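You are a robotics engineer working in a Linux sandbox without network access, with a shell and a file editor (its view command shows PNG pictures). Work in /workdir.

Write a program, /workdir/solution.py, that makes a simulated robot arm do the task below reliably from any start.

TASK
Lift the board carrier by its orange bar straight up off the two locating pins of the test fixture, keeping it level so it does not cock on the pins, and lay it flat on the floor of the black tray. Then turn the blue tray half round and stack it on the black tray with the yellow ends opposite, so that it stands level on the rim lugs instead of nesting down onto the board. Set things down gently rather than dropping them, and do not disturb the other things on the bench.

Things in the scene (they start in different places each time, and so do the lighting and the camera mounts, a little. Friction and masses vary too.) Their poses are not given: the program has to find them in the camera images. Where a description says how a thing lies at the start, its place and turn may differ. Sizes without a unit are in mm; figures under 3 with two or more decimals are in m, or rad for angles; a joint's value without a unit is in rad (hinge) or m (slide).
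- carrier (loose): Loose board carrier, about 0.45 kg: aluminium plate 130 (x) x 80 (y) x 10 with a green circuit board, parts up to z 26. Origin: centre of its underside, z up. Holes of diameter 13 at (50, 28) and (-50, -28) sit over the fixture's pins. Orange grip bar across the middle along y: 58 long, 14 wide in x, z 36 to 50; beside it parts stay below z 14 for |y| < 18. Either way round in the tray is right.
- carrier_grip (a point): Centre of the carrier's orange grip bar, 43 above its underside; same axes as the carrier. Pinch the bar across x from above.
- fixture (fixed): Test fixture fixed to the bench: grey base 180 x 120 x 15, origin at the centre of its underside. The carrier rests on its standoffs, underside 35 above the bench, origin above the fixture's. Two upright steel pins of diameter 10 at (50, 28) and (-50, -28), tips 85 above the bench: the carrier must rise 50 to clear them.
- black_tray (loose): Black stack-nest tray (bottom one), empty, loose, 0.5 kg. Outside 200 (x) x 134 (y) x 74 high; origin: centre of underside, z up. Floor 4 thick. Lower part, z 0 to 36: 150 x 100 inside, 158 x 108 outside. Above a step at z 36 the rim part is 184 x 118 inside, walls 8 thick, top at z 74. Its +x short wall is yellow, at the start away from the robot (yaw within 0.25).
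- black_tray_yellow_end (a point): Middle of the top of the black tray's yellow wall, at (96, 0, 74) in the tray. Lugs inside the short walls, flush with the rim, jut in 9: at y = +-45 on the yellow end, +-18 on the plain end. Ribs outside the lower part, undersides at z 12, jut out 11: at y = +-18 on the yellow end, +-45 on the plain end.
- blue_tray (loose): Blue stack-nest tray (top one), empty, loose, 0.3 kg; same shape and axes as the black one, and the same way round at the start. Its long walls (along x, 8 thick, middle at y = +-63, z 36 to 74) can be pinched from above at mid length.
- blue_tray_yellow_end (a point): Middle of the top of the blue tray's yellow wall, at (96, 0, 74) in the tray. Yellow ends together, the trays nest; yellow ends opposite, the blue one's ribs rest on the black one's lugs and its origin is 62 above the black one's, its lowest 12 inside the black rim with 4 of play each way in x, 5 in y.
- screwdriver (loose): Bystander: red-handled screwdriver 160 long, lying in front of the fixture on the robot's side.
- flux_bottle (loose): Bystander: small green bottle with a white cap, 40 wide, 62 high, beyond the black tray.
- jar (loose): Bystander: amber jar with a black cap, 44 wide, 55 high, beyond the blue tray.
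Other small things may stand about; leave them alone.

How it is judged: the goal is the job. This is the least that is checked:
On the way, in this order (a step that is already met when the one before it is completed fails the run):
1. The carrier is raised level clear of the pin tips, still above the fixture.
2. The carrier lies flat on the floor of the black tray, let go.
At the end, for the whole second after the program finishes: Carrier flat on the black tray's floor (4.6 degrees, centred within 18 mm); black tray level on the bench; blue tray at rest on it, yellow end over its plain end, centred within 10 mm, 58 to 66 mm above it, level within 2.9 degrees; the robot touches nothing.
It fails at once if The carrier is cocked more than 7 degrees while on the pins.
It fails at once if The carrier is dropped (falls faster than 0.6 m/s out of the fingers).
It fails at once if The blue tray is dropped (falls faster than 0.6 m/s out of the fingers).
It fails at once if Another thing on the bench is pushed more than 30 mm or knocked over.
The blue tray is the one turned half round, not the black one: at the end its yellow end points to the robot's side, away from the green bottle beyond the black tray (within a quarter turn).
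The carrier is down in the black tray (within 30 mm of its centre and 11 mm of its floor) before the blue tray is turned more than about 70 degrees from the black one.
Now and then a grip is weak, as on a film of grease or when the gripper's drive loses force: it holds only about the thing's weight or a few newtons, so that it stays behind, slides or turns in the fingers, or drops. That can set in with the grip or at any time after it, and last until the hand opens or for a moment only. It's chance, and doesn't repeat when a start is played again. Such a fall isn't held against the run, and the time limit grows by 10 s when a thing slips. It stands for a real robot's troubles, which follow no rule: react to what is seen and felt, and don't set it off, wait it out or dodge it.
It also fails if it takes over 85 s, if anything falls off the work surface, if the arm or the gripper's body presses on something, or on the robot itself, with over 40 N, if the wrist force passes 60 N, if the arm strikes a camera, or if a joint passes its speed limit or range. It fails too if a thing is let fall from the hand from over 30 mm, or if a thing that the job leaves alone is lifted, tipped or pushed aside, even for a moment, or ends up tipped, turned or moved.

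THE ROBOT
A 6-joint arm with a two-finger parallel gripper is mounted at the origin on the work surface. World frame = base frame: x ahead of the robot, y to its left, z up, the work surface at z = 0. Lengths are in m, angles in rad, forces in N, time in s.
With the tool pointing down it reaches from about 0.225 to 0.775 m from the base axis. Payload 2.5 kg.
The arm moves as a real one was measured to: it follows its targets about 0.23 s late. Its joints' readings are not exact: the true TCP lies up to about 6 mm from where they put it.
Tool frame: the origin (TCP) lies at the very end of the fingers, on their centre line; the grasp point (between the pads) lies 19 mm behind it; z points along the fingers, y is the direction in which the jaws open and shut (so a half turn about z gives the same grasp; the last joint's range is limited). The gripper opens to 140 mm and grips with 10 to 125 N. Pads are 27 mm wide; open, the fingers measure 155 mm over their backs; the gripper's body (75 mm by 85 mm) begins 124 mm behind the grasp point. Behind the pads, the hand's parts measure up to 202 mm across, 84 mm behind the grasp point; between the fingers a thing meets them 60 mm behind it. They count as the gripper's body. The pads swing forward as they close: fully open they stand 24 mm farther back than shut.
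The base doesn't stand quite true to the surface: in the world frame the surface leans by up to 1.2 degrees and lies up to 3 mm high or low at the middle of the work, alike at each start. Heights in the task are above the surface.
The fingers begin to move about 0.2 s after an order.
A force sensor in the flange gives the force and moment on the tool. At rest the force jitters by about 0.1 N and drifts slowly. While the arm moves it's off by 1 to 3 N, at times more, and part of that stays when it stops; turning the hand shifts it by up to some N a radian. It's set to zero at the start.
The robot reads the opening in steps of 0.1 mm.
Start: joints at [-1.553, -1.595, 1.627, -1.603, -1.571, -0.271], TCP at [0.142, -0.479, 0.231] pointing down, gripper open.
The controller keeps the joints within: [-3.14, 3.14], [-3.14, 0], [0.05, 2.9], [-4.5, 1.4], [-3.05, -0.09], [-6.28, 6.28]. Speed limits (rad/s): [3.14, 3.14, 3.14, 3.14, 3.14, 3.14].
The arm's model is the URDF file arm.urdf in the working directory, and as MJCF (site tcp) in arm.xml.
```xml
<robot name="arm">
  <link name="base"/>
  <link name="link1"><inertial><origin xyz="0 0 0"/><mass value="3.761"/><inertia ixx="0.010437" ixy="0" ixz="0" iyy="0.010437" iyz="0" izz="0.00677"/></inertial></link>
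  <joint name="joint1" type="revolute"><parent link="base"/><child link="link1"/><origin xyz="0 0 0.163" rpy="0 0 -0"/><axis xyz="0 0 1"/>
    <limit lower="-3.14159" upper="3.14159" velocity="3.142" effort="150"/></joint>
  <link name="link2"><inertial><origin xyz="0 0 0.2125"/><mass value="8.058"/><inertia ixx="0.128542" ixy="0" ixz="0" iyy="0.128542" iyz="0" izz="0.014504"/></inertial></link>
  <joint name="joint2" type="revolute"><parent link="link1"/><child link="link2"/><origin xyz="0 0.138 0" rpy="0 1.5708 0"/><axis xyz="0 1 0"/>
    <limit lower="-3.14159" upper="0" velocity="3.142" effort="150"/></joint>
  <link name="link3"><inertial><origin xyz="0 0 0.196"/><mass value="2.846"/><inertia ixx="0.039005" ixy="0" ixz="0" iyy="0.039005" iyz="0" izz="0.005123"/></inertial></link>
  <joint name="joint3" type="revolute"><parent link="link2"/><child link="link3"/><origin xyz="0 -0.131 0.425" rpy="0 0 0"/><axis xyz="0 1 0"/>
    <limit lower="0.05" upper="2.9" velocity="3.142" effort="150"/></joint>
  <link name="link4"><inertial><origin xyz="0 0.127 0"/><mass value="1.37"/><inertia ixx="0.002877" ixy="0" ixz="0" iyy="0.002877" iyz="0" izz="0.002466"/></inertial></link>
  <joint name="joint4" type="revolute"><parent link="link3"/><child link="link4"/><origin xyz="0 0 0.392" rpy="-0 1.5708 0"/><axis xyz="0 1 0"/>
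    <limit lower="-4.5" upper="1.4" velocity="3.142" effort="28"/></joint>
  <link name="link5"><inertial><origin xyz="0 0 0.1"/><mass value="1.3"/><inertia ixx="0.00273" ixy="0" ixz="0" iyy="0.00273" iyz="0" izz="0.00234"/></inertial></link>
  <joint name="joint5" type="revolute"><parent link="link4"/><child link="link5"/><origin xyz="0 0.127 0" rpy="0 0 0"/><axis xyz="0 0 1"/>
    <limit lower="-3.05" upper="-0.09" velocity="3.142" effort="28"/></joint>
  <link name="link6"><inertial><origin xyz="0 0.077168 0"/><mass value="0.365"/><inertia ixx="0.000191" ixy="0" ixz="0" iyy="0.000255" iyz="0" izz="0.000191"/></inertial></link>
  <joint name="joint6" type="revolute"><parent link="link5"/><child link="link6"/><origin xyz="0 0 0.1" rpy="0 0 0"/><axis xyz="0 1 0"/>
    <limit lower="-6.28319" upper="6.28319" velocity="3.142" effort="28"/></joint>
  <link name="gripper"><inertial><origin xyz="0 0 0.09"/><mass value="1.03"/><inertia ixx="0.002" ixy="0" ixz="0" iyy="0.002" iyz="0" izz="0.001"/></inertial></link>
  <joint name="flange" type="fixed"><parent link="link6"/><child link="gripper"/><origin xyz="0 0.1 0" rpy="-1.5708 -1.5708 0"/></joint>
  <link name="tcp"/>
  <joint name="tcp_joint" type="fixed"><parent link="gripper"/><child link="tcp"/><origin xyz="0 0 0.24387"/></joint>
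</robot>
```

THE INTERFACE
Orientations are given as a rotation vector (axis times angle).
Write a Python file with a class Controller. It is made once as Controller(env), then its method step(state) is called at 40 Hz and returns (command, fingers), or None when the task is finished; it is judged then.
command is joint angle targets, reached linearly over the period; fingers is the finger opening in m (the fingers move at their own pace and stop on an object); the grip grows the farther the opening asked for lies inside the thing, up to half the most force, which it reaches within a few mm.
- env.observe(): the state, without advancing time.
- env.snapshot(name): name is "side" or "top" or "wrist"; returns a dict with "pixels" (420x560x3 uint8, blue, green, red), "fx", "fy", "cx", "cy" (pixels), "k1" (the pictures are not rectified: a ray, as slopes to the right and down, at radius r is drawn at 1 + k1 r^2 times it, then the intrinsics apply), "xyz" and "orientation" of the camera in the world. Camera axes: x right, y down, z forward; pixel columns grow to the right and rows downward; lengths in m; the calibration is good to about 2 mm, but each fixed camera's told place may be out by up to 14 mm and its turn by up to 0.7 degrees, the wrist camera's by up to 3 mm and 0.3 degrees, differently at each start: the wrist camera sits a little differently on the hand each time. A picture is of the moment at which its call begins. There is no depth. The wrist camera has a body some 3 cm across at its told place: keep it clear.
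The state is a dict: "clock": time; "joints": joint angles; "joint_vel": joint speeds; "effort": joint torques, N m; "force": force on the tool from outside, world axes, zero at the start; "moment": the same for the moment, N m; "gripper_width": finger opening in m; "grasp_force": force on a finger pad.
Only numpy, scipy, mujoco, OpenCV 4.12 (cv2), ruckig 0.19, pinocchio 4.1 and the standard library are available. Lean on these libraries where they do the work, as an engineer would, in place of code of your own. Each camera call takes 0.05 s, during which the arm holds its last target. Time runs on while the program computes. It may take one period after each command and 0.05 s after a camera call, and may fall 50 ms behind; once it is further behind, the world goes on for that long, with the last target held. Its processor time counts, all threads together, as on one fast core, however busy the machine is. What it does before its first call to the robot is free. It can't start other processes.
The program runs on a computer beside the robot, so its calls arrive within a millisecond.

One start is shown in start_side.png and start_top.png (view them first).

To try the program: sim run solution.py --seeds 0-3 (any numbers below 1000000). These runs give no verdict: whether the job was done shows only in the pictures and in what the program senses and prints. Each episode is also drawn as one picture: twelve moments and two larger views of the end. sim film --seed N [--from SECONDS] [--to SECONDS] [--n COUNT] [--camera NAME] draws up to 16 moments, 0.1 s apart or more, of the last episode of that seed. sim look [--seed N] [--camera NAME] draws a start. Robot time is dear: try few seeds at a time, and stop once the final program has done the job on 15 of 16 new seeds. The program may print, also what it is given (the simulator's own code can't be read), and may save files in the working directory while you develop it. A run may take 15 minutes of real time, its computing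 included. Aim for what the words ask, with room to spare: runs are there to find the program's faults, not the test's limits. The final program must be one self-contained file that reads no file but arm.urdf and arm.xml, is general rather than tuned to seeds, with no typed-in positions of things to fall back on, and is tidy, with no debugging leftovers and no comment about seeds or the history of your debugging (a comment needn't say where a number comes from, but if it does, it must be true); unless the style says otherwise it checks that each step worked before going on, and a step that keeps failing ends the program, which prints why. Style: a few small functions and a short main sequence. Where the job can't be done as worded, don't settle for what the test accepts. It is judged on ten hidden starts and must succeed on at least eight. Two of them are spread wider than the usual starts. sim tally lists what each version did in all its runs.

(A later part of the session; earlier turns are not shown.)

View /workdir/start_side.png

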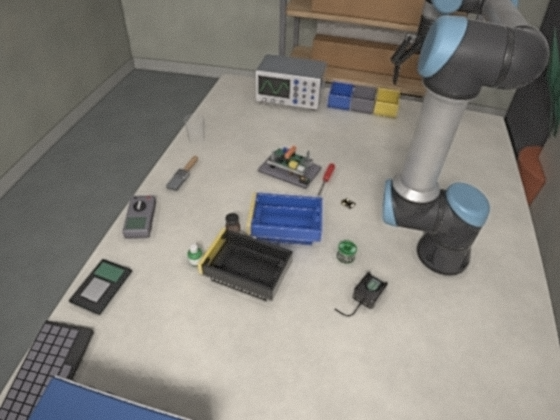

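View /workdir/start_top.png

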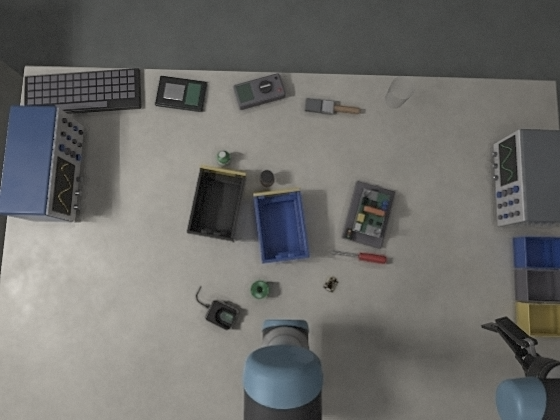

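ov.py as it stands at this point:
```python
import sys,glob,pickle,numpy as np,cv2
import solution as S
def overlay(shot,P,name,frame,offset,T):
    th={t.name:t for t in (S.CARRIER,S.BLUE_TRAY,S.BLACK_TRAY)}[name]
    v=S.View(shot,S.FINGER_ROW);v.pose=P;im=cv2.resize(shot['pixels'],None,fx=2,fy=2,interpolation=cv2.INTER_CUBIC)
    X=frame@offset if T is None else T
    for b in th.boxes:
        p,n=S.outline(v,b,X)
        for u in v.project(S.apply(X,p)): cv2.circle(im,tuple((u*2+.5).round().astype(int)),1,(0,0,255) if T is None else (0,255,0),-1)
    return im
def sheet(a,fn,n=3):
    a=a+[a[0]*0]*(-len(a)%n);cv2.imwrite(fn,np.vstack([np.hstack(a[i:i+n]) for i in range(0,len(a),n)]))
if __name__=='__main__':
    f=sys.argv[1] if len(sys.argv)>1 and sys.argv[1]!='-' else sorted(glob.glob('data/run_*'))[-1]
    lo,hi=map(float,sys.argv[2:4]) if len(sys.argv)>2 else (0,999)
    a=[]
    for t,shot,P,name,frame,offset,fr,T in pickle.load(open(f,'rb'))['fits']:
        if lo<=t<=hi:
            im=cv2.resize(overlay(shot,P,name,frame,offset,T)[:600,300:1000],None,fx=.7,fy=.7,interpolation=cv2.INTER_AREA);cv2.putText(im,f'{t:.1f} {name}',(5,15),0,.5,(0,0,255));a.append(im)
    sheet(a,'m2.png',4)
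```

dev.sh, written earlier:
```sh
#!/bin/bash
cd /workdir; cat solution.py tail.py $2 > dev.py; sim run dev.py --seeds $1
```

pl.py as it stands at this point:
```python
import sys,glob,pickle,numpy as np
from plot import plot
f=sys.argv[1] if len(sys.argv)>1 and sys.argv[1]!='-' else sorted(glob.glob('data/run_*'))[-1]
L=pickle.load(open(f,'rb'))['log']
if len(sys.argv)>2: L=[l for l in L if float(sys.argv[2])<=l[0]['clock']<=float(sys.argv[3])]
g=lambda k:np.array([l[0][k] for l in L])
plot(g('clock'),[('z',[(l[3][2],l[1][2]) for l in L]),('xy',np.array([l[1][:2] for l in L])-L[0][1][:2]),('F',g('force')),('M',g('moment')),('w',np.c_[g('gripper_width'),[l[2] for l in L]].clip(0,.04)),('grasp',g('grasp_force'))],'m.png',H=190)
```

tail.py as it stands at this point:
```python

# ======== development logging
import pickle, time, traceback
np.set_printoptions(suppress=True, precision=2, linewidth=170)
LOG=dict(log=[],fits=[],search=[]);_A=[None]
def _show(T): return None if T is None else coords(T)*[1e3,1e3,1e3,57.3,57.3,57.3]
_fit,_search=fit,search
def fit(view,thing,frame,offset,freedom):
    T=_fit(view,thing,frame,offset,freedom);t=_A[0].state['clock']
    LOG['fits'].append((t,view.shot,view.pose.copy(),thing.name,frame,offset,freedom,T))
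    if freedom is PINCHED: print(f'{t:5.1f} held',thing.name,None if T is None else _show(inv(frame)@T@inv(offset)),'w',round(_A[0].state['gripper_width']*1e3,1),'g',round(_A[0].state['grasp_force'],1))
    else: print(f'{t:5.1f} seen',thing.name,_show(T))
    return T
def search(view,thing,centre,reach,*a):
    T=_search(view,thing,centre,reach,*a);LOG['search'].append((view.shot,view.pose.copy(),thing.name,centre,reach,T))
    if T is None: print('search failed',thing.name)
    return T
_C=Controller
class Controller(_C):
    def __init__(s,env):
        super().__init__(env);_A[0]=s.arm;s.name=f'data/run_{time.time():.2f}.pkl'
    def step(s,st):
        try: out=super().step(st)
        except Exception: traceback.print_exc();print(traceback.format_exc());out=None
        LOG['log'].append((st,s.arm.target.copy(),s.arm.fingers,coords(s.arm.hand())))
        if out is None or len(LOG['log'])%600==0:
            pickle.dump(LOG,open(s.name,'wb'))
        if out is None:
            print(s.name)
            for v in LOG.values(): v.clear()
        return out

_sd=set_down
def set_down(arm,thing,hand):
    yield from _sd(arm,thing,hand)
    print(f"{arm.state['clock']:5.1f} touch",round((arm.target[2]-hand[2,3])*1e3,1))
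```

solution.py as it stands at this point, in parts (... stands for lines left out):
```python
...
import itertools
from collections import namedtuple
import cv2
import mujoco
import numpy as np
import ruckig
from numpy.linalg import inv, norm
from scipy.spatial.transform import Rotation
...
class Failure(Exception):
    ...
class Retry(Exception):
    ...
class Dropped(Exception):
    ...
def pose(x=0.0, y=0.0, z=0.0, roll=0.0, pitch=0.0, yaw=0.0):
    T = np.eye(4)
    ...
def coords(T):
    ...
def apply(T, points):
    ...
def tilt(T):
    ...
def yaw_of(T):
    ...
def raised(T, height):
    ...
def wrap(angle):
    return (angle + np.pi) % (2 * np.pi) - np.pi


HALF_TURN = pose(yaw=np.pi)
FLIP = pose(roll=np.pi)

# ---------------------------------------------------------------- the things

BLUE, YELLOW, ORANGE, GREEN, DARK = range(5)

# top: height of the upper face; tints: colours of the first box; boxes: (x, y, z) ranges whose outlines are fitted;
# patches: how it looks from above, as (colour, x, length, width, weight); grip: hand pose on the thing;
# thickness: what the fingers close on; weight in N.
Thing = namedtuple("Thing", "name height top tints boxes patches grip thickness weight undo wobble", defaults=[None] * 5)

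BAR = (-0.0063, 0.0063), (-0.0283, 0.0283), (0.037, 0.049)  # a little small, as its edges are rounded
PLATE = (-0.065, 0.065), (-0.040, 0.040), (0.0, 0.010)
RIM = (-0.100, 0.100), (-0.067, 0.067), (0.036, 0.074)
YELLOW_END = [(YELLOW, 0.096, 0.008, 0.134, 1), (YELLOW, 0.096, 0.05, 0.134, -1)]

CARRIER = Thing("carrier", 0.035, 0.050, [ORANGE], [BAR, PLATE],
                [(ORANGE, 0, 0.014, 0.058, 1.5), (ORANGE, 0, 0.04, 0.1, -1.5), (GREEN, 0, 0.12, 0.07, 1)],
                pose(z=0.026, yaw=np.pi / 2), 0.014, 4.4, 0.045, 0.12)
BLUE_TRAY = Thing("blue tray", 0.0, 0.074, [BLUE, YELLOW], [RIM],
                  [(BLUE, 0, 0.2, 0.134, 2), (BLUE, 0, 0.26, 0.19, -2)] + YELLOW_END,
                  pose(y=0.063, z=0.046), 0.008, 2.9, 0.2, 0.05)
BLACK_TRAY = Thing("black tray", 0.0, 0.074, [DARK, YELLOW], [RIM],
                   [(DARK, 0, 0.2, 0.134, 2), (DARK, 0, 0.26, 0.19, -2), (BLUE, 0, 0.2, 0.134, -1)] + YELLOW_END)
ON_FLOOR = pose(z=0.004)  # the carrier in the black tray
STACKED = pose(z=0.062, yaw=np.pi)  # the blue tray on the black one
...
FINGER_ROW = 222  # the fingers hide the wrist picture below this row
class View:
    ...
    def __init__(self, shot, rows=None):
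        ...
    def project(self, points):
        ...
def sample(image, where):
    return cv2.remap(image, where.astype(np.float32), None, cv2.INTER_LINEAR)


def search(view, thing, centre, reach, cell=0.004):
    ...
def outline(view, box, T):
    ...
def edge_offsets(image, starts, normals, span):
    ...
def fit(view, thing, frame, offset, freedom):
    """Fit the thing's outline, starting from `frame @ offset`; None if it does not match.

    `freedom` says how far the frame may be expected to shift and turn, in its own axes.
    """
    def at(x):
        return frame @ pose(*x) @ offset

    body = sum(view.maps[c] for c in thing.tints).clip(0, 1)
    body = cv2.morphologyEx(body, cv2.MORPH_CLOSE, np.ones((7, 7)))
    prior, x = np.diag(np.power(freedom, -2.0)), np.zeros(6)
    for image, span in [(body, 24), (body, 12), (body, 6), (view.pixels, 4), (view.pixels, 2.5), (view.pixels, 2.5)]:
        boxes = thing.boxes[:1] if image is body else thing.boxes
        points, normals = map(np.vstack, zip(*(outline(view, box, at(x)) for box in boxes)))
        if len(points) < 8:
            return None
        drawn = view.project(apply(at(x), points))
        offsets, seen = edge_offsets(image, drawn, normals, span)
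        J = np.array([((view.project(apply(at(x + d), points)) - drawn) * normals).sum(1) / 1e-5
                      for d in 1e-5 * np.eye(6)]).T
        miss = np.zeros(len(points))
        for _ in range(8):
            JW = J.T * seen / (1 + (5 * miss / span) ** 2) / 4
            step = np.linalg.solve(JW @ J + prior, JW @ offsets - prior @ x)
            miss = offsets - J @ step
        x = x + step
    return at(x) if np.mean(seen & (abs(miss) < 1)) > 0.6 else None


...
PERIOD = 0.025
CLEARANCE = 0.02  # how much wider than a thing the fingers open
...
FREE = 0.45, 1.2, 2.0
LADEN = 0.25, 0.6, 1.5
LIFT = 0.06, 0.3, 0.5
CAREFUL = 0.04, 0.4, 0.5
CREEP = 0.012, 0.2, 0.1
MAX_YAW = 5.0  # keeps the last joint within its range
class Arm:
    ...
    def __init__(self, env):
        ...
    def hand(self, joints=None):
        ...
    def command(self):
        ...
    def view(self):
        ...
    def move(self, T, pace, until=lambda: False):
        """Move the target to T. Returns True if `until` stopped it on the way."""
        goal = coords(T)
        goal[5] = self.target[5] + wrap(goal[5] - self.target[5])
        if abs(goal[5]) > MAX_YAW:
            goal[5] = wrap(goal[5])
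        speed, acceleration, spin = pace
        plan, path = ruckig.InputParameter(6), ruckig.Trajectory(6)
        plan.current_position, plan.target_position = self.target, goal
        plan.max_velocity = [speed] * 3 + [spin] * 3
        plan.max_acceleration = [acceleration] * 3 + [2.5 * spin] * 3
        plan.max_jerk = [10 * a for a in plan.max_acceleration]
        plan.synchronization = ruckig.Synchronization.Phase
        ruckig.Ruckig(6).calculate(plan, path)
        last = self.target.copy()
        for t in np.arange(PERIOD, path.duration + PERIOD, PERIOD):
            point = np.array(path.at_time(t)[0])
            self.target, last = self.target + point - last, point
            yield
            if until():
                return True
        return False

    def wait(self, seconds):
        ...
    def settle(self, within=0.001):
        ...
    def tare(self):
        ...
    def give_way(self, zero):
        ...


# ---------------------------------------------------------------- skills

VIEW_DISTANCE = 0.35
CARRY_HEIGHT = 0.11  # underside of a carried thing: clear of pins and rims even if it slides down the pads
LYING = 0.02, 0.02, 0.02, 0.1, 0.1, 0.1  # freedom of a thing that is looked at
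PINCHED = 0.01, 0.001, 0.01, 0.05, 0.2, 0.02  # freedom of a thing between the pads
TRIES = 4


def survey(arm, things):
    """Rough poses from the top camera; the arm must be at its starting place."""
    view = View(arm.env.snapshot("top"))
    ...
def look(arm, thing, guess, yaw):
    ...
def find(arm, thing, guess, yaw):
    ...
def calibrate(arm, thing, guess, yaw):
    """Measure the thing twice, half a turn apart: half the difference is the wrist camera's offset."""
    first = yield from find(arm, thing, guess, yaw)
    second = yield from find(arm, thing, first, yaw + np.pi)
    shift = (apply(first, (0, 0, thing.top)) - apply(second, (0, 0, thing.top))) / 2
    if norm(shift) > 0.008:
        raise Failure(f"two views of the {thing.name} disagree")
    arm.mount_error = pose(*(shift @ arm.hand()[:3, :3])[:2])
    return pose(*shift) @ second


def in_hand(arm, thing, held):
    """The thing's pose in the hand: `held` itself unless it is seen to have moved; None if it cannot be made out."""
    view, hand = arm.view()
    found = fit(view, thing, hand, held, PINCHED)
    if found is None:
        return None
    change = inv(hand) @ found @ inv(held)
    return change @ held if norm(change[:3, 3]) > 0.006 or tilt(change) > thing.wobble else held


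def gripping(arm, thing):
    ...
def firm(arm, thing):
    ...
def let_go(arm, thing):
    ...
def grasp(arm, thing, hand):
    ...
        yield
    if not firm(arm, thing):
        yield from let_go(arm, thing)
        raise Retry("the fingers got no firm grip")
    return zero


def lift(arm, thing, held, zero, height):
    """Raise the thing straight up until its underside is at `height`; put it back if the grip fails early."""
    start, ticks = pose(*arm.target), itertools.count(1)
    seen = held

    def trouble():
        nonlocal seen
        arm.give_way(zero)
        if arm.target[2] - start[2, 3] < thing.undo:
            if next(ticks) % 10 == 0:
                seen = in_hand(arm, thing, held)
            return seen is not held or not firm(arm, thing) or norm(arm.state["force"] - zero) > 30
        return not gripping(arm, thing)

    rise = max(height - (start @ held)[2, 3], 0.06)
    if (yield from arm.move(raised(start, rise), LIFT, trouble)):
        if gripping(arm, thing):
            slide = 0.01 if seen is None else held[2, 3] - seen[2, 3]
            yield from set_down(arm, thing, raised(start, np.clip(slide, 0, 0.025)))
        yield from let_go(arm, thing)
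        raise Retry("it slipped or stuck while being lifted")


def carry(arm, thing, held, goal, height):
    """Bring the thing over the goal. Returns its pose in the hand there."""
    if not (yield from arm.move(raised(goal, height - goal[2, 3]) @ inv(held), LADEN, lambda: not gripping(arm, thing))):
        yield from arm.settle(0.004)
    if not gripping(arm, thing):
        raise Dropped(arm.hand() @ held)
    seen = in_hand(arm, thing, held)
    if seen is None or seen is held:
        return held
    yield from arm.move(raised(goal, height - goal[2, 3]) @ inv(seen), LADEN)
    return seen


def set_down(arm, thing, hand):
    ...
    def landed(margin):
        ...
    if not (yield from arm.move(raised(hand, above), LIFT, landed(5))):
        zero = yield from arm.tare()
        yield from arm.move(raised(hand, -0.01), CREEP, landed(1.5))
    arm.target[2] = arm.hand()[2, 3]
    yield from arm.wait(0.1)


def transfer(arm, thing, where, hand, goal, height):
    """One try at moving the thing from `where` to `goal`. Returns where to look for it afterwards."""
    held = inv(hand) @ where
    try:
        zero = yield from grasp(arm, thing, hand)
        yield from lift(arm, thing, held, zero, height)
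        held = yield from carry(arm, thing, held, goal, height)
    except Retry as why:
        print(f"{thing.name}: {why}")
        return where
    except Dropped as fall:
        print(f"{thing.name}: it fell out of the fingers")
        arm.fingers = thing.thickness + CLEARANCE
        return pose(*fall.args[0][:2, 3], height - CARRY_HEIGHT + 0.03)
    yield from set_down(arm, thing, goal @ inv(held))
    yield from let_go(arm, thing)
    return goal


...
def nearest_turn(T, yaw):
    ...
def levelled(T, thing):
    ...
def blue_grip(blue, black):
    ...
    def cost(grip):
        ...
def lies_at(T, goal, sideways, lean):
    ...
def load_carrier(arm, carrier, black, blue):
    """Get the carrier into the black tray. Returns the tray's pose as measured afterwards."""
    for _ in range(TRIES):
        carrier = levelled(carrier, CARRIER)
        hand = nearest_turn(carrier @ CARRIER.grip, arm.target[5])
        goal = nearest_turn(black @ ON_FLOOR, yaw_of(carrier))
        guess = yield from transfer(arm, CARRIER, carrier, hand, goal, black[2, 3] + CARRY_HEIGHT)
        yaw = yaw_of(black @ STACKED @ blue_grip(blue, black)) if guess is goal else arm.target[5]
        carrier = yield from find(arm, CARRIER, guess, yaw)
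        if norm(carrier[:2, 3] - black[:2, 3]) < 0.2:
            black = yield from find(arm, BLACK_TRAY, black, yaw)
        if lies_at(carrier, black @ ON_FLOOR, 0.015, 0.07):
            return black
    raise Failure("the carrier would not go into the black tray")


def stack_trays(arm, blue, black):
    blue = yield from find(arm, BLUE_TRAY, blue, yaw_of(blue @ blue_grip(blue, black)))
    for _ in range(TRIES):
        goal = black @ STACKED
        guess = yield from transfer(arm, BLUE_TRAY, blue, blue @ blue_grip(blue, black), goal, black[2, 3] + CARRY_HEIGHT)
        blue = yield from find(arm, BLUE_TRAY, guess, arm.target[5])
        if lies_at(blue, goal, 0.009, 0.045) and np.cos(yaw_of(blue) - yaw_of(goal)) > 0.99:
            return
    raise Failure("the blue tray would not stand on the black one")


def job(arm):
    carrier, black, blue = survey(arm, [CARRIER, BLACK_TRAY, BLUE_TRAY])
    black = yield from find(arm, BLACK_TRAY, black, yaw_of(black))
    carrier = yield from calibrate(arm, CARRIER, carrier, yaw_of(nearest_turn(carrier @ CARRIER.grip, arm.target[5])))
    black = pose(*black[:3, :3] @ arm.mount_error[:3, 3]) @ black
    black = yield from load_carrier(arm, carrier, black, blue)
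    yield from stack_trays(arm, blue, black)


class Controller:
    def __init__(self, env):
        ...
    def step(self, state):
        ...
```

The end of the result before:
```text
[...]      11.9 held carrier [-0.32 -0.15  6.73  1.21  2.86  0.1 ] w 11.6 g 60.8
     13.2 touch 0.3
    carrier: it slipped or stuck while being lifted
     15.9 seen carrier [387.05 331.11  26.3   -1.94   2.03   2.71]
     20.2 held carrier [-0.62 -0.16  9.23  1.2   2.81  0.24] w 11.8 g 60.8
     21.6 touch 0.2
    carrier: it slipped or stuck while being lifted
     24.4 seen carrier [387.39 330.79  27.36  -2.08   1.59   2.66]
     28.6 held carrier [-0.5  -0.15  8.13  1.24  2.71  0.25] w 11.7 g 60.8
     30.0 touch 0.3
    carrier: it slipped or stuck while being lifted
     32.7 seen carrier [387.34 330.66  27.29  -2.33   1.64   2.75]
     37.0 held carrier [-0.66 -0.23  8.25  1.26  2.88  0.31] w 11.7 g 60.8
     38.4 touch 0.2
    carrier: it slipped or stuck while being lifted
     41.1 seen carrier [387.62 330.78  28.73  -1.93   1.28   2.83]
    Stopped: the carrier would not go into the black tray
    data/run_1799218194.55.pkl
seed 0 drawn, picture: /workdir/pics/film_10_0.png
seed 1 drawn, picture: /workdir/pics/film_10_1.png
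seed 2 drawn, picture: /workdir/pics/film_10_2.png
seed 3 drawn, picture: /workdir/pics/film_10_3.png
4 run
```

```bash
cd /workdir; cat > t4.py <<'E'
from ov import *
a=[]
for f,ts in [('data/run_1799218194.55.pkl',[5.1,7.6,11.9,20.2]),('data/run_1799218193.79.pkl',[25.1,25.9,12.6,42.2])]:
    for t,shot,P,name,frame,offset,fr,T in pickle.load(open(f,'rb'))['fits']:
        if min(abs(t-np.array(ts)))<.08:
            im=overlay(shot,P,name,frame,offset,T)[:600,300:760];a.append(im)
sheet(a,'m2.png',4)
E
python3 t4.py
```

View /workdir/m2.png

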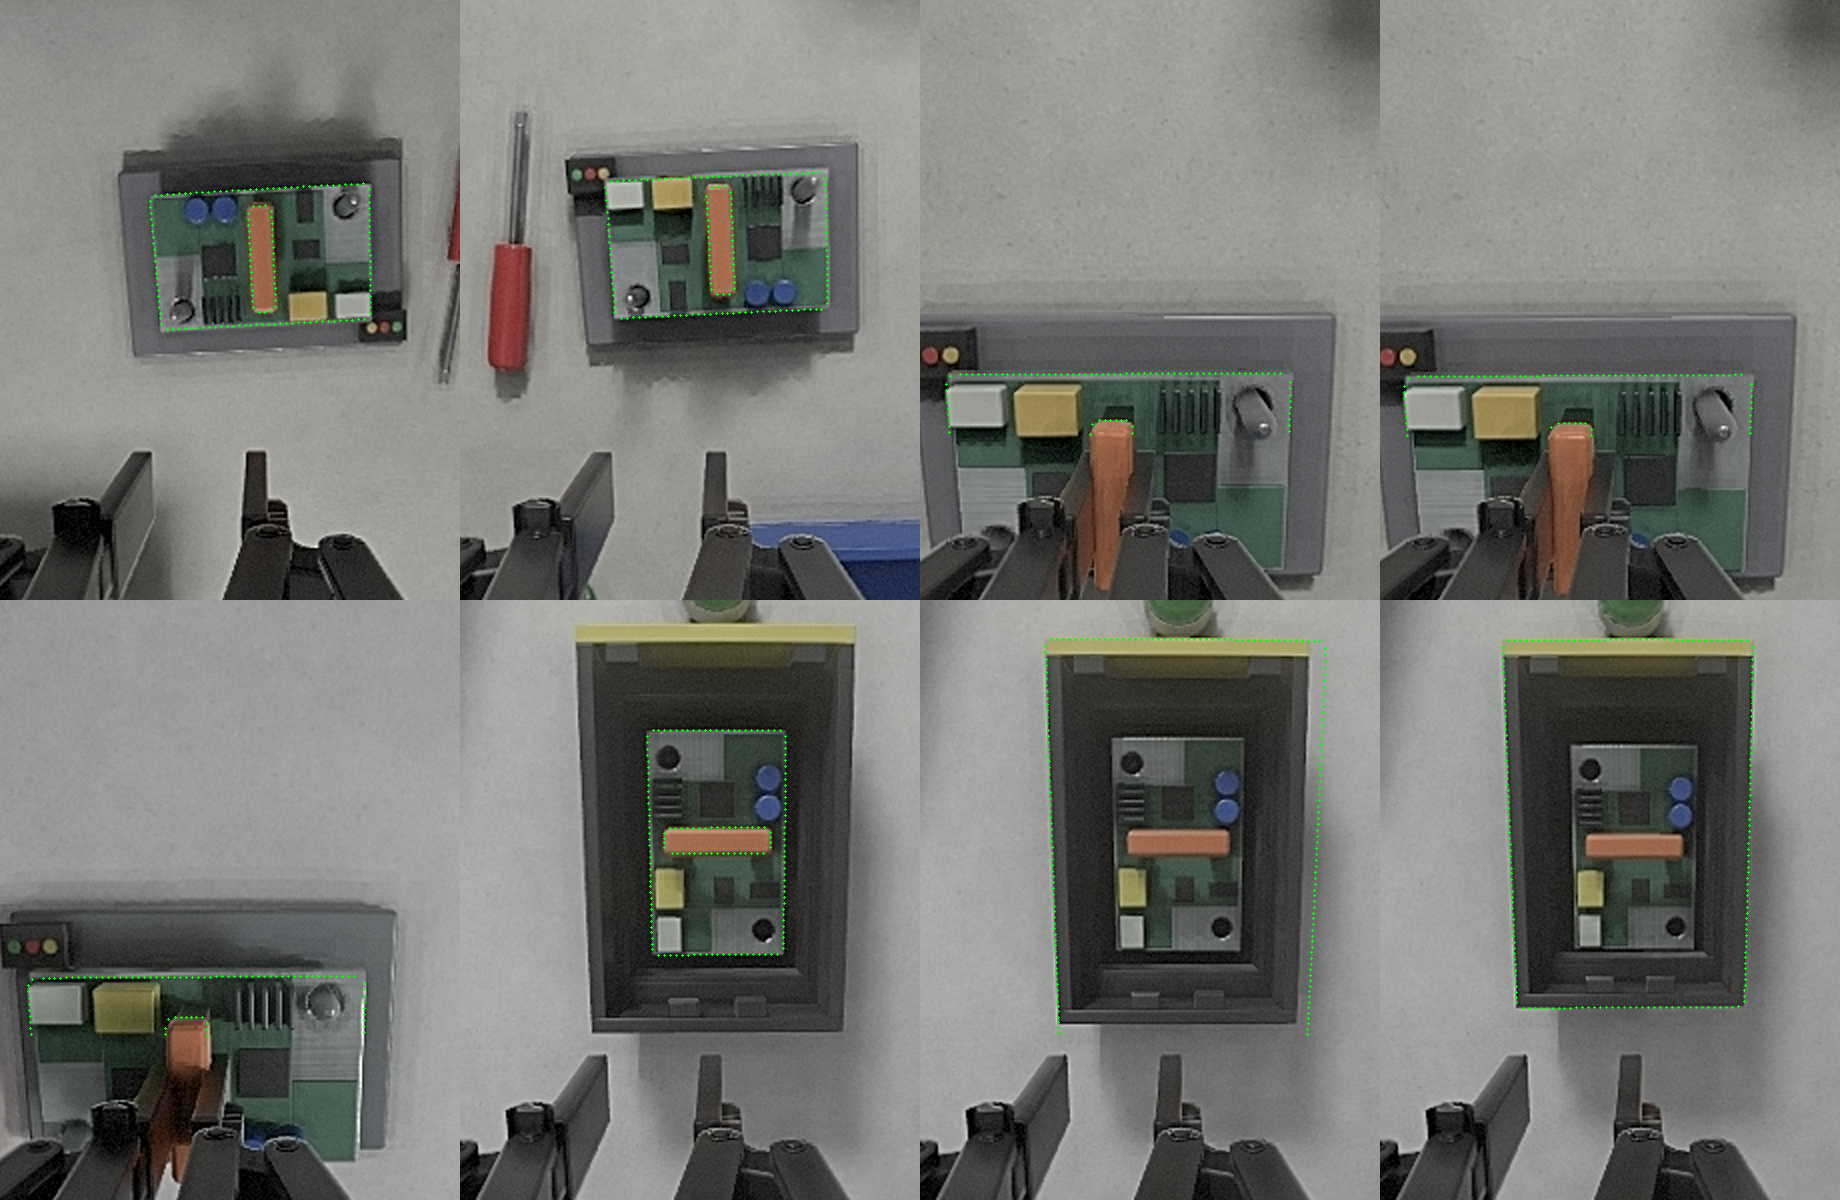

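```bash
cd /workdir; python3 - <<'E'
s=open('solution.py').read()
s=s.replace("None, cv2.INTER_LINEAR)","None, cv2.INTER_LINEAR, borderMode=cv2.BORDER_REPLICATE)")
open('solution.py','w').write(s)
E
cat > t5.py <<'E'
from ov import *
np.set_printoptions(suppress=True,precision=2,linewidth=170)
TH={t.name:t for t in (S.CARRIER,S.BLUE_TRAY,S.BLACK_TRAY)}
ims=[]
for f in sorted(glob.glob('data/run_*')):
    ref=None;print(f)
    for t,shot,P,name,frame,offset,fr,T in pickle.load(open(f,'rb'))['fits']:
        if fr[1]>.005: ref=None;continue
        g=cv2.cvtColor(shot['pixels'][:222],cv2.COLOR_BGR2GRAY)
        if ref is None:
            v=S.View(shot,222);v.pose=P;th=TH[name]
            C=np.stack(np.meshgrid(*th.boxes[-1]),-1).reshape(-1,3);C=C[C[:,2]==C[:,2].max()]
            m=np.zeros_like(g);cv2.fillConvexPoly(m,cv2.convexHull(v.project(S.apply(frame@offset,C)).astype(np.int32)),1);m=cv2.erode(m,np.ones((13,13)))
            ref=g;pts=cv2.goodFeaturesToTrack(g,30,.05,6,mask=m);print(name,len(pts),end=': ')
            im=shot['pixels'].copy()
            for p in pts[:,0]: cv2.circle(im,tuple(p.astype(int)),2,(0,0,255))
            ims.append(im[:260,120:520]);continue
        q,ok,_=cv2.calcOpticalFlowPyrLK(ref,g,pts,None,winSize=(11,11),maxLevel=2)
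        print(np.median(np.linalg.norm(q-pts,axis=-1)).round(2),end=' ')
    print()
sheet(ims,'m2.png',4)
E
python3 t5.py
```

View /workdir/m2.png

```text
data/run_1799217890.87.pkl
carrier 16: 0.5 0.89 blue tray 13: 0.47 1.2 
data/run_1799218193.79.pkl
carrier 30: 0.13 0.26 3.27 carrier 30: 0.27 0.44 0.48 blue tray 18: 0.61 0.77 0.7 0.68 0.71 0.68 0.72 36.78 
data/run_1799218194.47.pkl
carrier 20: 0.26 0.25 0.67 blue tray 15: 0.8 0.82 0.9 0.83 0.76 0.84 1.14 0.77 1.59 
data/run_1799218194.55.pkl
carrier 25: carrier 26: carrier 26: carrier 26: 
data/run_1799218195.37.pkl
carrier 16: 0.24 0.29 1.33 blue tray 10: 0.41 0.4 0.4 0.41 0.45 0.43 0.4 0.94
```

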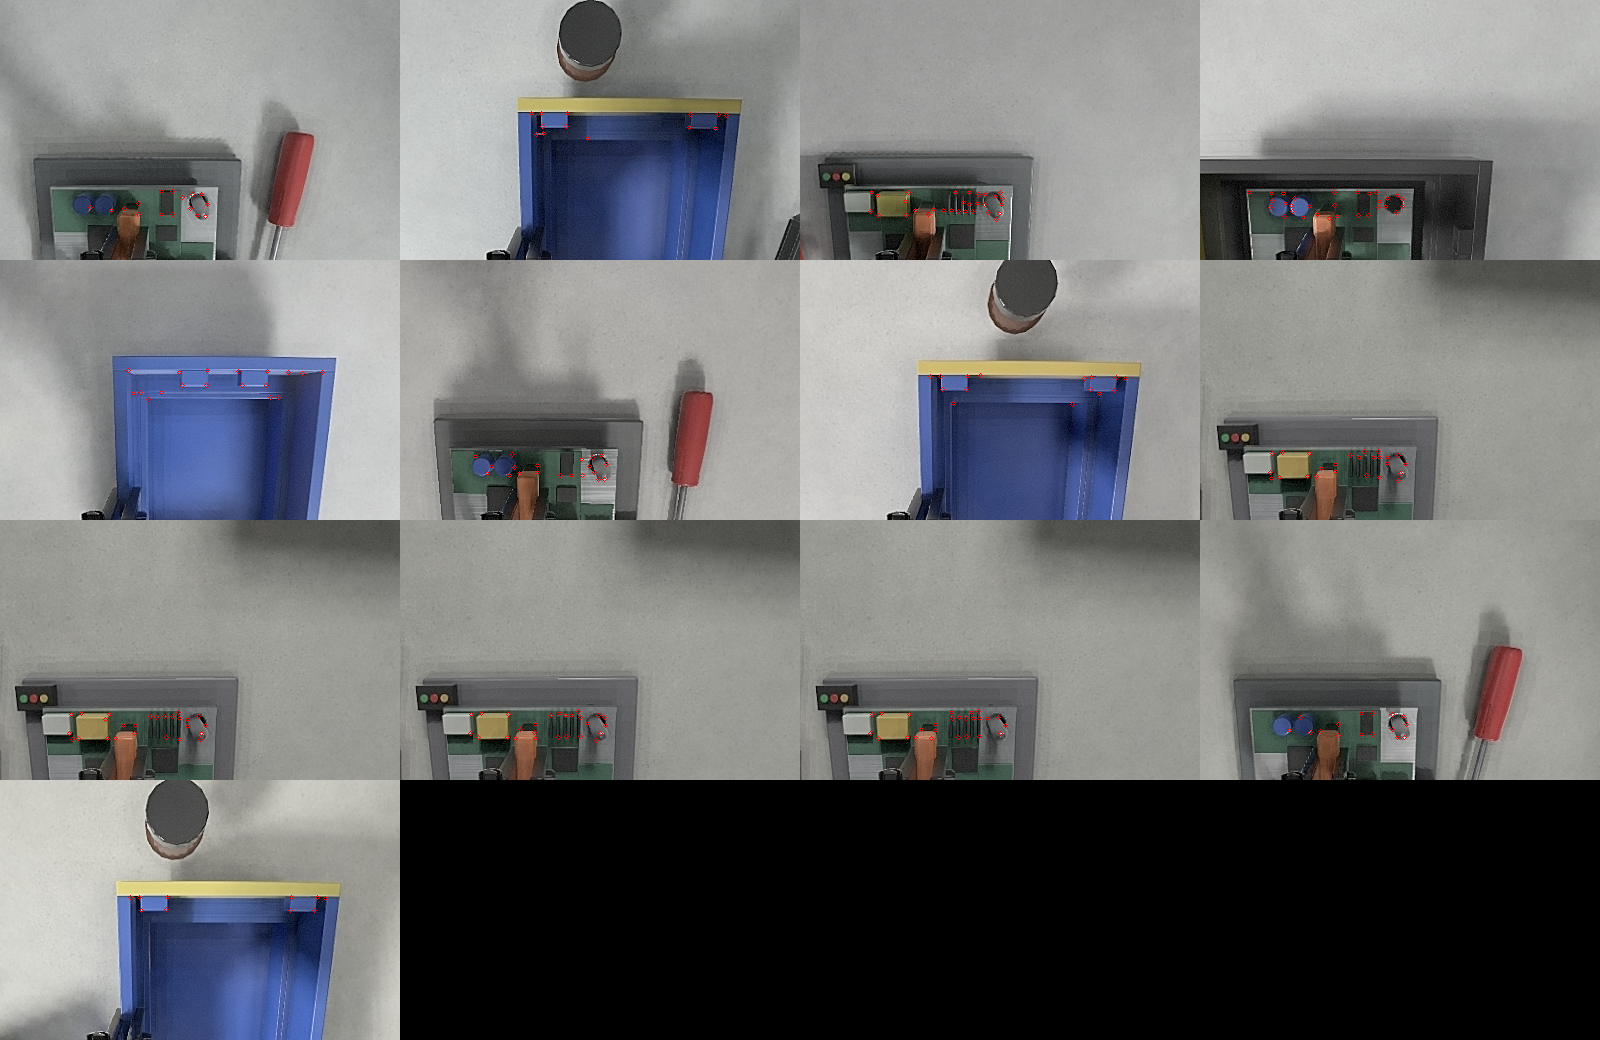

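```bash
cd /workdir; cat > t6.py <<'E'
from ov import *
np.set_printoptions(suppress=True,precision=1,linewidth=170)
TH={t.name:t for t in (S.CARRIER,S.BLUE_TRAY,S.BLACK_TRAY)}
K=np.array([1e3]*3+[57.3]*3)
F=[x for f in sorted(glob.glob('data/run_*')) for x in pickle.load(open(f,'rb'))['fits']]
def run(name,rows,fr,th=None,dz=0):
    out=[]
    for t,shot,P,n,frame,offset,f0,T in F:
        if f0[1]>.005 or n!=name: continue
        v=S.View(shot,rows);v.pose=P;o=S.raised(offset,dz)
        T=S.fit(v,th or TH[n],frame,o,fr)
        out.append(np.full(6,np.nan) if T is None else S.coords(S.inv(frame)@T@S.inv(o))*K)
    out=np.array(out);print(name,rows,fr,dz,'none',np.isnan(out[:,0]).sum(),'/',len(out),'\n   min',np.nanmin(out,0),'max',np.nanmax(out,0),'mean',np.nanmean(out,0))
flat=S.CARRIER._replace(boxes=[S.BAR,(S.PLATE[0],S.PLATE[1],(.006,.01))])
for rows in (222,245):
  for fr in [(0.01,0.001,0.01,0.05,0.2,0.02),(0.003,0.001,0.01,0.02,0.05,0.01)]:
    for dz in (0,.01):
        run('carrier',rows,fr,dz=dz)
    run('blue tray',rows,fr)
E
OMP_NUM_THREADS=1 python3 t6.py
```

```text
carrier 222 (0.01, 0.001, 0.01, 0.05, 0.2, 0.02) 0 none 0 / 23 
   min [-3.6 -1.1 -3.7 -1.9 -2.4 -1. ] max [ 1.2 -0.1  9.2  1.3  6.2  1.1] mean [-0.6 -0.6  1.9 -0.3  2.2  0.1]
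carrier 222 (0.01, 0.001, 0.01, 0.05, 0.2, 0.02) 0.01 none 0 / 23 
   min [ -3.4  -1.3 -11.1  -1.5  -2.3  -1. ] max [2.2 0.3 3.8 3.8 6.3 1.1] mean [-0.5 -0.5 -5.5  0.5  2.5  0.1]
blue tray 222 (0.01, 0.001, 0.01, 0.05, 0.2, 0.02) 0 none 0 / 31 
   min [-1.1 -1.2 -3.  -0.3 -1.1 -0.3] max [1.6 0.2 2.8 1.4 0.6 0.1] mean [ 0.2 -0.6  0.5  0.8  0.   0. ]
carrier 222 (0.003, 0.001, 0.01, 0.02, 0.05, 0.01) 0 none 0 / 23 
   min [-3.6 -1.3 -4.4 -0.7 -2.  -0.6] max [1.1 0.3 9.2 0.6 3.  0.3] mean [-0.8 -0.6  1.3 -0.1  1.2  0. ]
carrier 222 (0.003, 0.001, 0.01, 0.02, 0.05, 0.01) 0.01 none 0 / 23 
   min [ -3.4  -1.5 -11.4  -0.5  -1.9  -0.6] max [ 1.3  0.3 -0.5  0.6  3.   0.3] mean [-0.8 -0.6 -8.1 -0.   1.3  0. ]
blue tray 222 (0.003, 0.001, 0.01, 0.02, 0.05, 0.01) 0 none 0 / 31 
   min [-1.  -1.3 -2.7 -0.1 -0.7 -0.3] max [1.7 0.3 1.2 0.4 0.5 0.1] mean [ 0.2 -0.7 -0.5  0.2  0.1 -0. ]
carrier 245 (0.01, 0.001, 0.01, 0.05, 0.2, 0.02) 0 none 0 / 23 
   min [-3.5 -1.4 -3.4 -1.6 -2.4 -1. ] max [1.2 0.1 6.7 1.5 3.3 0.4] mean [-0.7 -0.7  0.9 -0.2  1.6  0.1]
carrier 245 (0.01, 0.001, 0.01, 0.05, 0.2, 0.02) 0.01 none 1 / 23 
   min [ -3.4  -1.1 -11.1  -0.8  -2.3  -1. ] max [2.2 0.4 3.4 4.  4.5 1.1] mean [-0.1 -0.4 -3.9  1.6  2.1  0. ]
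blue tray 245 (0.01, 0.001, 0.01, 0.05, 0.2, 0.02) 0 none 0 / 31 
   min [-1.2 -1.2 -3.2 -0.3 -1.  -0.3] max [1.6 0.2 3.  1.4 0.6 0.1] mean [ 0.1 -0.6  0.6  0.8  0.1  0. ]
carrier 245 (0.003, 0.001, 0.01, 0.02, 0.05, 0.01) 0 none 0 / 23 
   min [-3.4 -1.5 -3.5 -1.1 -2.  -0.6] max [1.1 0.1 6.4 1.1 2.7 0.2] mean [-0.8 -0.7  0.7 -0.2  1.2  0. ]
carrier 245 (0.003, 0.001, 0.01, 0.02, 0.05, 0.01) 0.01 none 0 / 23 
   min [ -3.4  -1.5 -11.2  -0.7  -2.   -0.6] max [2.1 0.9 3.2 2.2 2.7 0.2] mean [-0.8 -0.6 -7.7  0.1  1.2  0. ]
blue tray 245 (0.003, 0.001, 0.01, 0.02, 0.05, 0.01) 0 none 0 / 31 
   min [-1.1 -1.3 -3.  -0.1 -0.9 -0.3] max [1.6 0.3 1.3 0.4 0.6 0.1] mean [ 0.2 -0.7 -0.4  0.2  0.1 -0. ]
```

```bash
cd /workdir; python3 - <<'E'
s=open('solution.py').read()
def rep(a,b):
    global s
    assert s.count(a)==1,a
    s=s.replace(a,b)
rep("PINCHED = 0.01, 0.001, 0.01, 0.05, 0.2, 0.02","PINCHED = 0.003, 0.001, 0.01, 0.03, 0.07, 0.01")
rep("norm(change[:3, 3]) > 0.006 or","change[2, 3] < -0.007 or")
rep("0.2, 0.05)","0.2, 0.04)")
rep("norm(shift) > 0.008","norm(shift) > 0.01")
rep('''    black = yield from find(arm, BLACK_TRAY, black, yaw_of(black))
    carrier = yield from calibrate(arm, CARRIER, carrier, yaw_of(nearest_turn(carrier @ CARRIER.grip, arm.target[5])))
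    black = pose(*black[:3, :3] @ arm.mount_error[:3, 3]) @ black
''','''    black = yield from calibrate(arm, BLACK_TRAY, black, yaw_of(black))
    carrier = yield from find(arm, CARRIER, carrier, yaw_of(nearest_turn(carrier @ CARRIER.grip, arm.target[5])))
''')
rep('''        plan.synchronization''','''        swing = np.arctan2(goal[1], goal[0]) - np.arctan2(self.target[1], self.target[0])
        plan.minimum_duration = abs(goal[5] - self.target[5] - swing) / 1.7  # spares the last joint
        plan.synchronization''')
rep('''def lift(arm, thing, held, zero, height):''','''def lift(arm, thing, held, zero, height, watch):''')
rep("if next(ticks) % 10 == 0:","if watch and next(ticks) % 10 == 0:")
rep("goal, height):\n    \"\"\"One try","goal, height, watch):\n    \"\"\"One try")
rep("held, zero, height)\n        held","held, zero, height, watch)\n        held")
rep("    for _ in range(TRIES):\n        carrier","    for attempt in range(TRIES):\n        carrier")
rep("    for _ in range(TRIES):\n        goal","    for attempt in range(TRIES):\n        goal")
s=s.replace("black[2, 3] + CARRY_HEIGHT)","black[2, 3] + CARRY_HEIGHT, attempt == 0)")
rep("    return at(x) if np.mean(seen & (abs(miss) < 1)) > 0.6 else None","    global Q; Q = np.mean(seen & (abs(miss) < 1))\n    return at(x) if np.mean(seen & (abs(miss) < 1)) > 0.6 else None")
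open('solution.py','w').write(s)
t=open('tail.py').read()
t=t.replace("if freedom is PINCHED: print(","if freedom is PINCHED and (T is None or _show(inv(frame)@T@inv(offset))[2]<-4 or tilt(inv(frame)@T@inv(offset))>thing.wobble*.7 or Q<.75): print(").replace("    else: print(f'{t:5.1f} seen',thing.name,_show(T))","    elif freedom is not PINCHED: print(f'{t:5.1f} seen',thing.name,_show(T),round(Q,2))").replace("['grasp_force'],1))","['grasp_force'],1),round(Q,2))")
open('tail.py','w').write(t)
E
cat > t7.py <<'E'
import glob,pickle,numpy as np
np.set_printoptions(suppress=True,precision=1,linewidth=200)
import sys
for f in sorted(glob.glob('data/run_*'))[-int(sys.argv[1]):]:
    L=pickle.load(open(f,'rb'))['log'];w=np.array([l[2] for l in L]);F=np.array([l[0]['force'] for l in L]);T=np.array([l[1] for l in L])
    for i in np.where((w[1:]==0)&(w[:-1]>0))[0]:
        z=F[i-22:i-15].mean(0);d=F[i-10:i+60]-z
        print(f[-10:],round(L[i][0]['clock'],1),'max side',np.linalg.norm(d[:,:2],axis=1).max().round(1),'Fz',d[:,2].min().round(1),d[:,2].max().round(1),'gave',(T[i+60,:2]-T[i-15,:2])*1e3)
E
./dev.sh 3-5; python3 t7.py 8
```

```text
seed 3: ran (43.58 s, 1.28 s of it while the program computed)
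  peaks (forces smoothed over 0.04 s; joint_speed as a share of its limit): {'wrist_N': 8.99, 'joint_speed': 0.69}
  printed:
      2.5 seen black tray [ 514.51 -279.62   -8.21    1.41    1.16  -13.54] 1.0
      5.2 seen black tray [ 516.12 -282.21   -7.99    0.48    0.7   -13.51] 1.0
      7.5 seen carrier [385.93 330.81  28.67  -2.22   1.6    2.76] 0.94
     12.1 held carrier [-1.02 -0.05  6.62  0.81  2.5   0.1 ] w 11.6 g 60.8 0.7
     20.7 touch -5.6
     24.0 seen carrier [ 514.91 -283.34   -3.23    0.48   -1.42  166.71] 0.95
     24.8 seen black tray [ 515.1  -280.27   -7.96    1.51    1.07  -13.55] 1.0
     27.4 seen blue tray [494.08  84.56  -3.59   0.1    0.84   1.41] 0.92
     39.4 touch 1.2
     42.1 seen blue tray [ 516.12 -284.04   54.34   -0.09   -1.02  166.62] 1.0
    data/run_1799218392.48.pkl
seed 4: ran (43.51 s, 1.23 s of it while the program computed)
  peaks (forces smoothed over 0.04 s; joint_speed as a share of its limit): {'wrist_N': 15.64, 'joint_speed': 0.76}
  printed:
      3.8 seen black tray [481.38 354.79  -4.69  -0.06   0.82  -7.65] 0.99
      6.4 seen black tray [481.62 353.67  -4.94   0.09   0.7   -7.65] 1.0
      8.1 seen carrier [664.22   7.01  24.59   1.49  -0.1  166.15] 0.94
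     19.9 touch 0.4
     23.2 seen carrier [482.72 353.09  -0.51  -1.03   0.47  -7.29] 0.97
     24.0 seen black tray [481.24 353.9   -5.11  -0.26   0.78  -7.65] 1.0
     26.7 seen blue tray [ 500.96 -312.05  -11.21    0.98    0.87  -10.05] 0.99
     39.3 touch 0.4
     42.1 seen blue tray [482.87 354.43  56.58  -0.59  -0.82 172.64] 0.93
    data/run_1799218392.99.pkl
seed 5: ran (43.93 s, 1.25 s of it while the program computed)
  peaks (forces smoothed over 0.04 s; joint_speed as a share of its limit): {'wrist_N': 10.57, 'joint_speed': 0.77}
  printed:
      3.1 seen black tray [489.57  64.73  -6.06   0.22   1.01  -3.42] 1.0
      5.7 seen black tray [486.13  67.03  -6.01   0.23   1.14  -3.42] 1.0
      7.5 seen carrier [ 547.2  -299.01   24.76   -1.25    1.73   -7.33] 0.9
     19.3 touch 1.2
     24.2 seen carrier [488.63  64.85  -0.38  -0.72   1.86  -3.5 ] 0.96
     24.9 seen black tray [487.74  65.94  -5.89   0.24   1.06  -3.39] 1.0
     27.5 seen blue tray [443.42 379.77  -3.74  -0.15   0.16   3.99] 1.0
     39.7 touch 0.1
     42.5 seen blue tray [489.58  64.62  55.88  -0.31  -1.5  176.68] 1.0
    data/run_1799218392.97.pkl
seed 3 drawn, picture: /workdir/pics/film_13_3.png
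seed 4 drawn, picture: /workdir/pics/film_13_4.png
seed 5 drawn, picture: /workdir/pics/film_13_5.png
3 run
890.87.pkl 11.6 max side 1.7 Fz -5.4 4.2 gave [0. 0.]
890.87.pkl 34.8 max side 1.8 Fz -4.2 3.5 gave [0. 0.]
193.79.pkl 11.3 max side 6.5 Fz -5.5 8.9 gave [-0.3 -0.2]
193.79.pkl 30.2 max side 3.2 Fz -5.8 7.4 gave [-0.  0.]
193.79.pkl 48.3 max side 1.5 Fz -4.6 3.9 gave [0. 0.]
194.47.pkl 11.8 max side 1.7 Fz -5.9 4.3 gave [0. 0.]
194.47.pkl 29.9 max side 1.5 Fz -4.5 6.1 gave [0. 0.]
194.55.pkl 11.2 max side 1.9 Fz -5.6 5.1 gave [0. 0.]
194.55.pkl 19.6 max side 11.9 Fz -5.9 11.9 gave [-0.6 -0.2]
194.55.pkl 28.0 max side 11.2 Fz -5.4 11.3 gave [-0.6 -0.2]
194.55.pkl 36.4 max side 11.8 Fz -5.7 11.4 gave [-0.7 -0.2]
195.37.pkl 12.2 max side 2.2 Fz -6.6 5.3 gave [0. 0.]
195.37.pkl 31.4 max side 1.0 Fz -4.4 4.0 gave [0. 0.]
392.48.pkl 11.1 max side 1.6 Fz -6.1 4.9 gave [0. 0.]
392.48.pkl 31.1 max side 2.0 Fz -5.1 4.7 gave [0. 0.]
392.97.pkl 11.2 max side 1.3 Fz -5.5 4.6 gave [0. 0.]
392.97.pkl 31.1 max side 1.6 Fz -4.3 3.8 gave [0. 0.]
392.99.pkl 11.7 max side 1.3 Fz -5.0 4.0 gave [0. 0.]
392.99.pkl 30.4 max side 2.0 Fz -3.7 3.2 gave [0. 0.]
```

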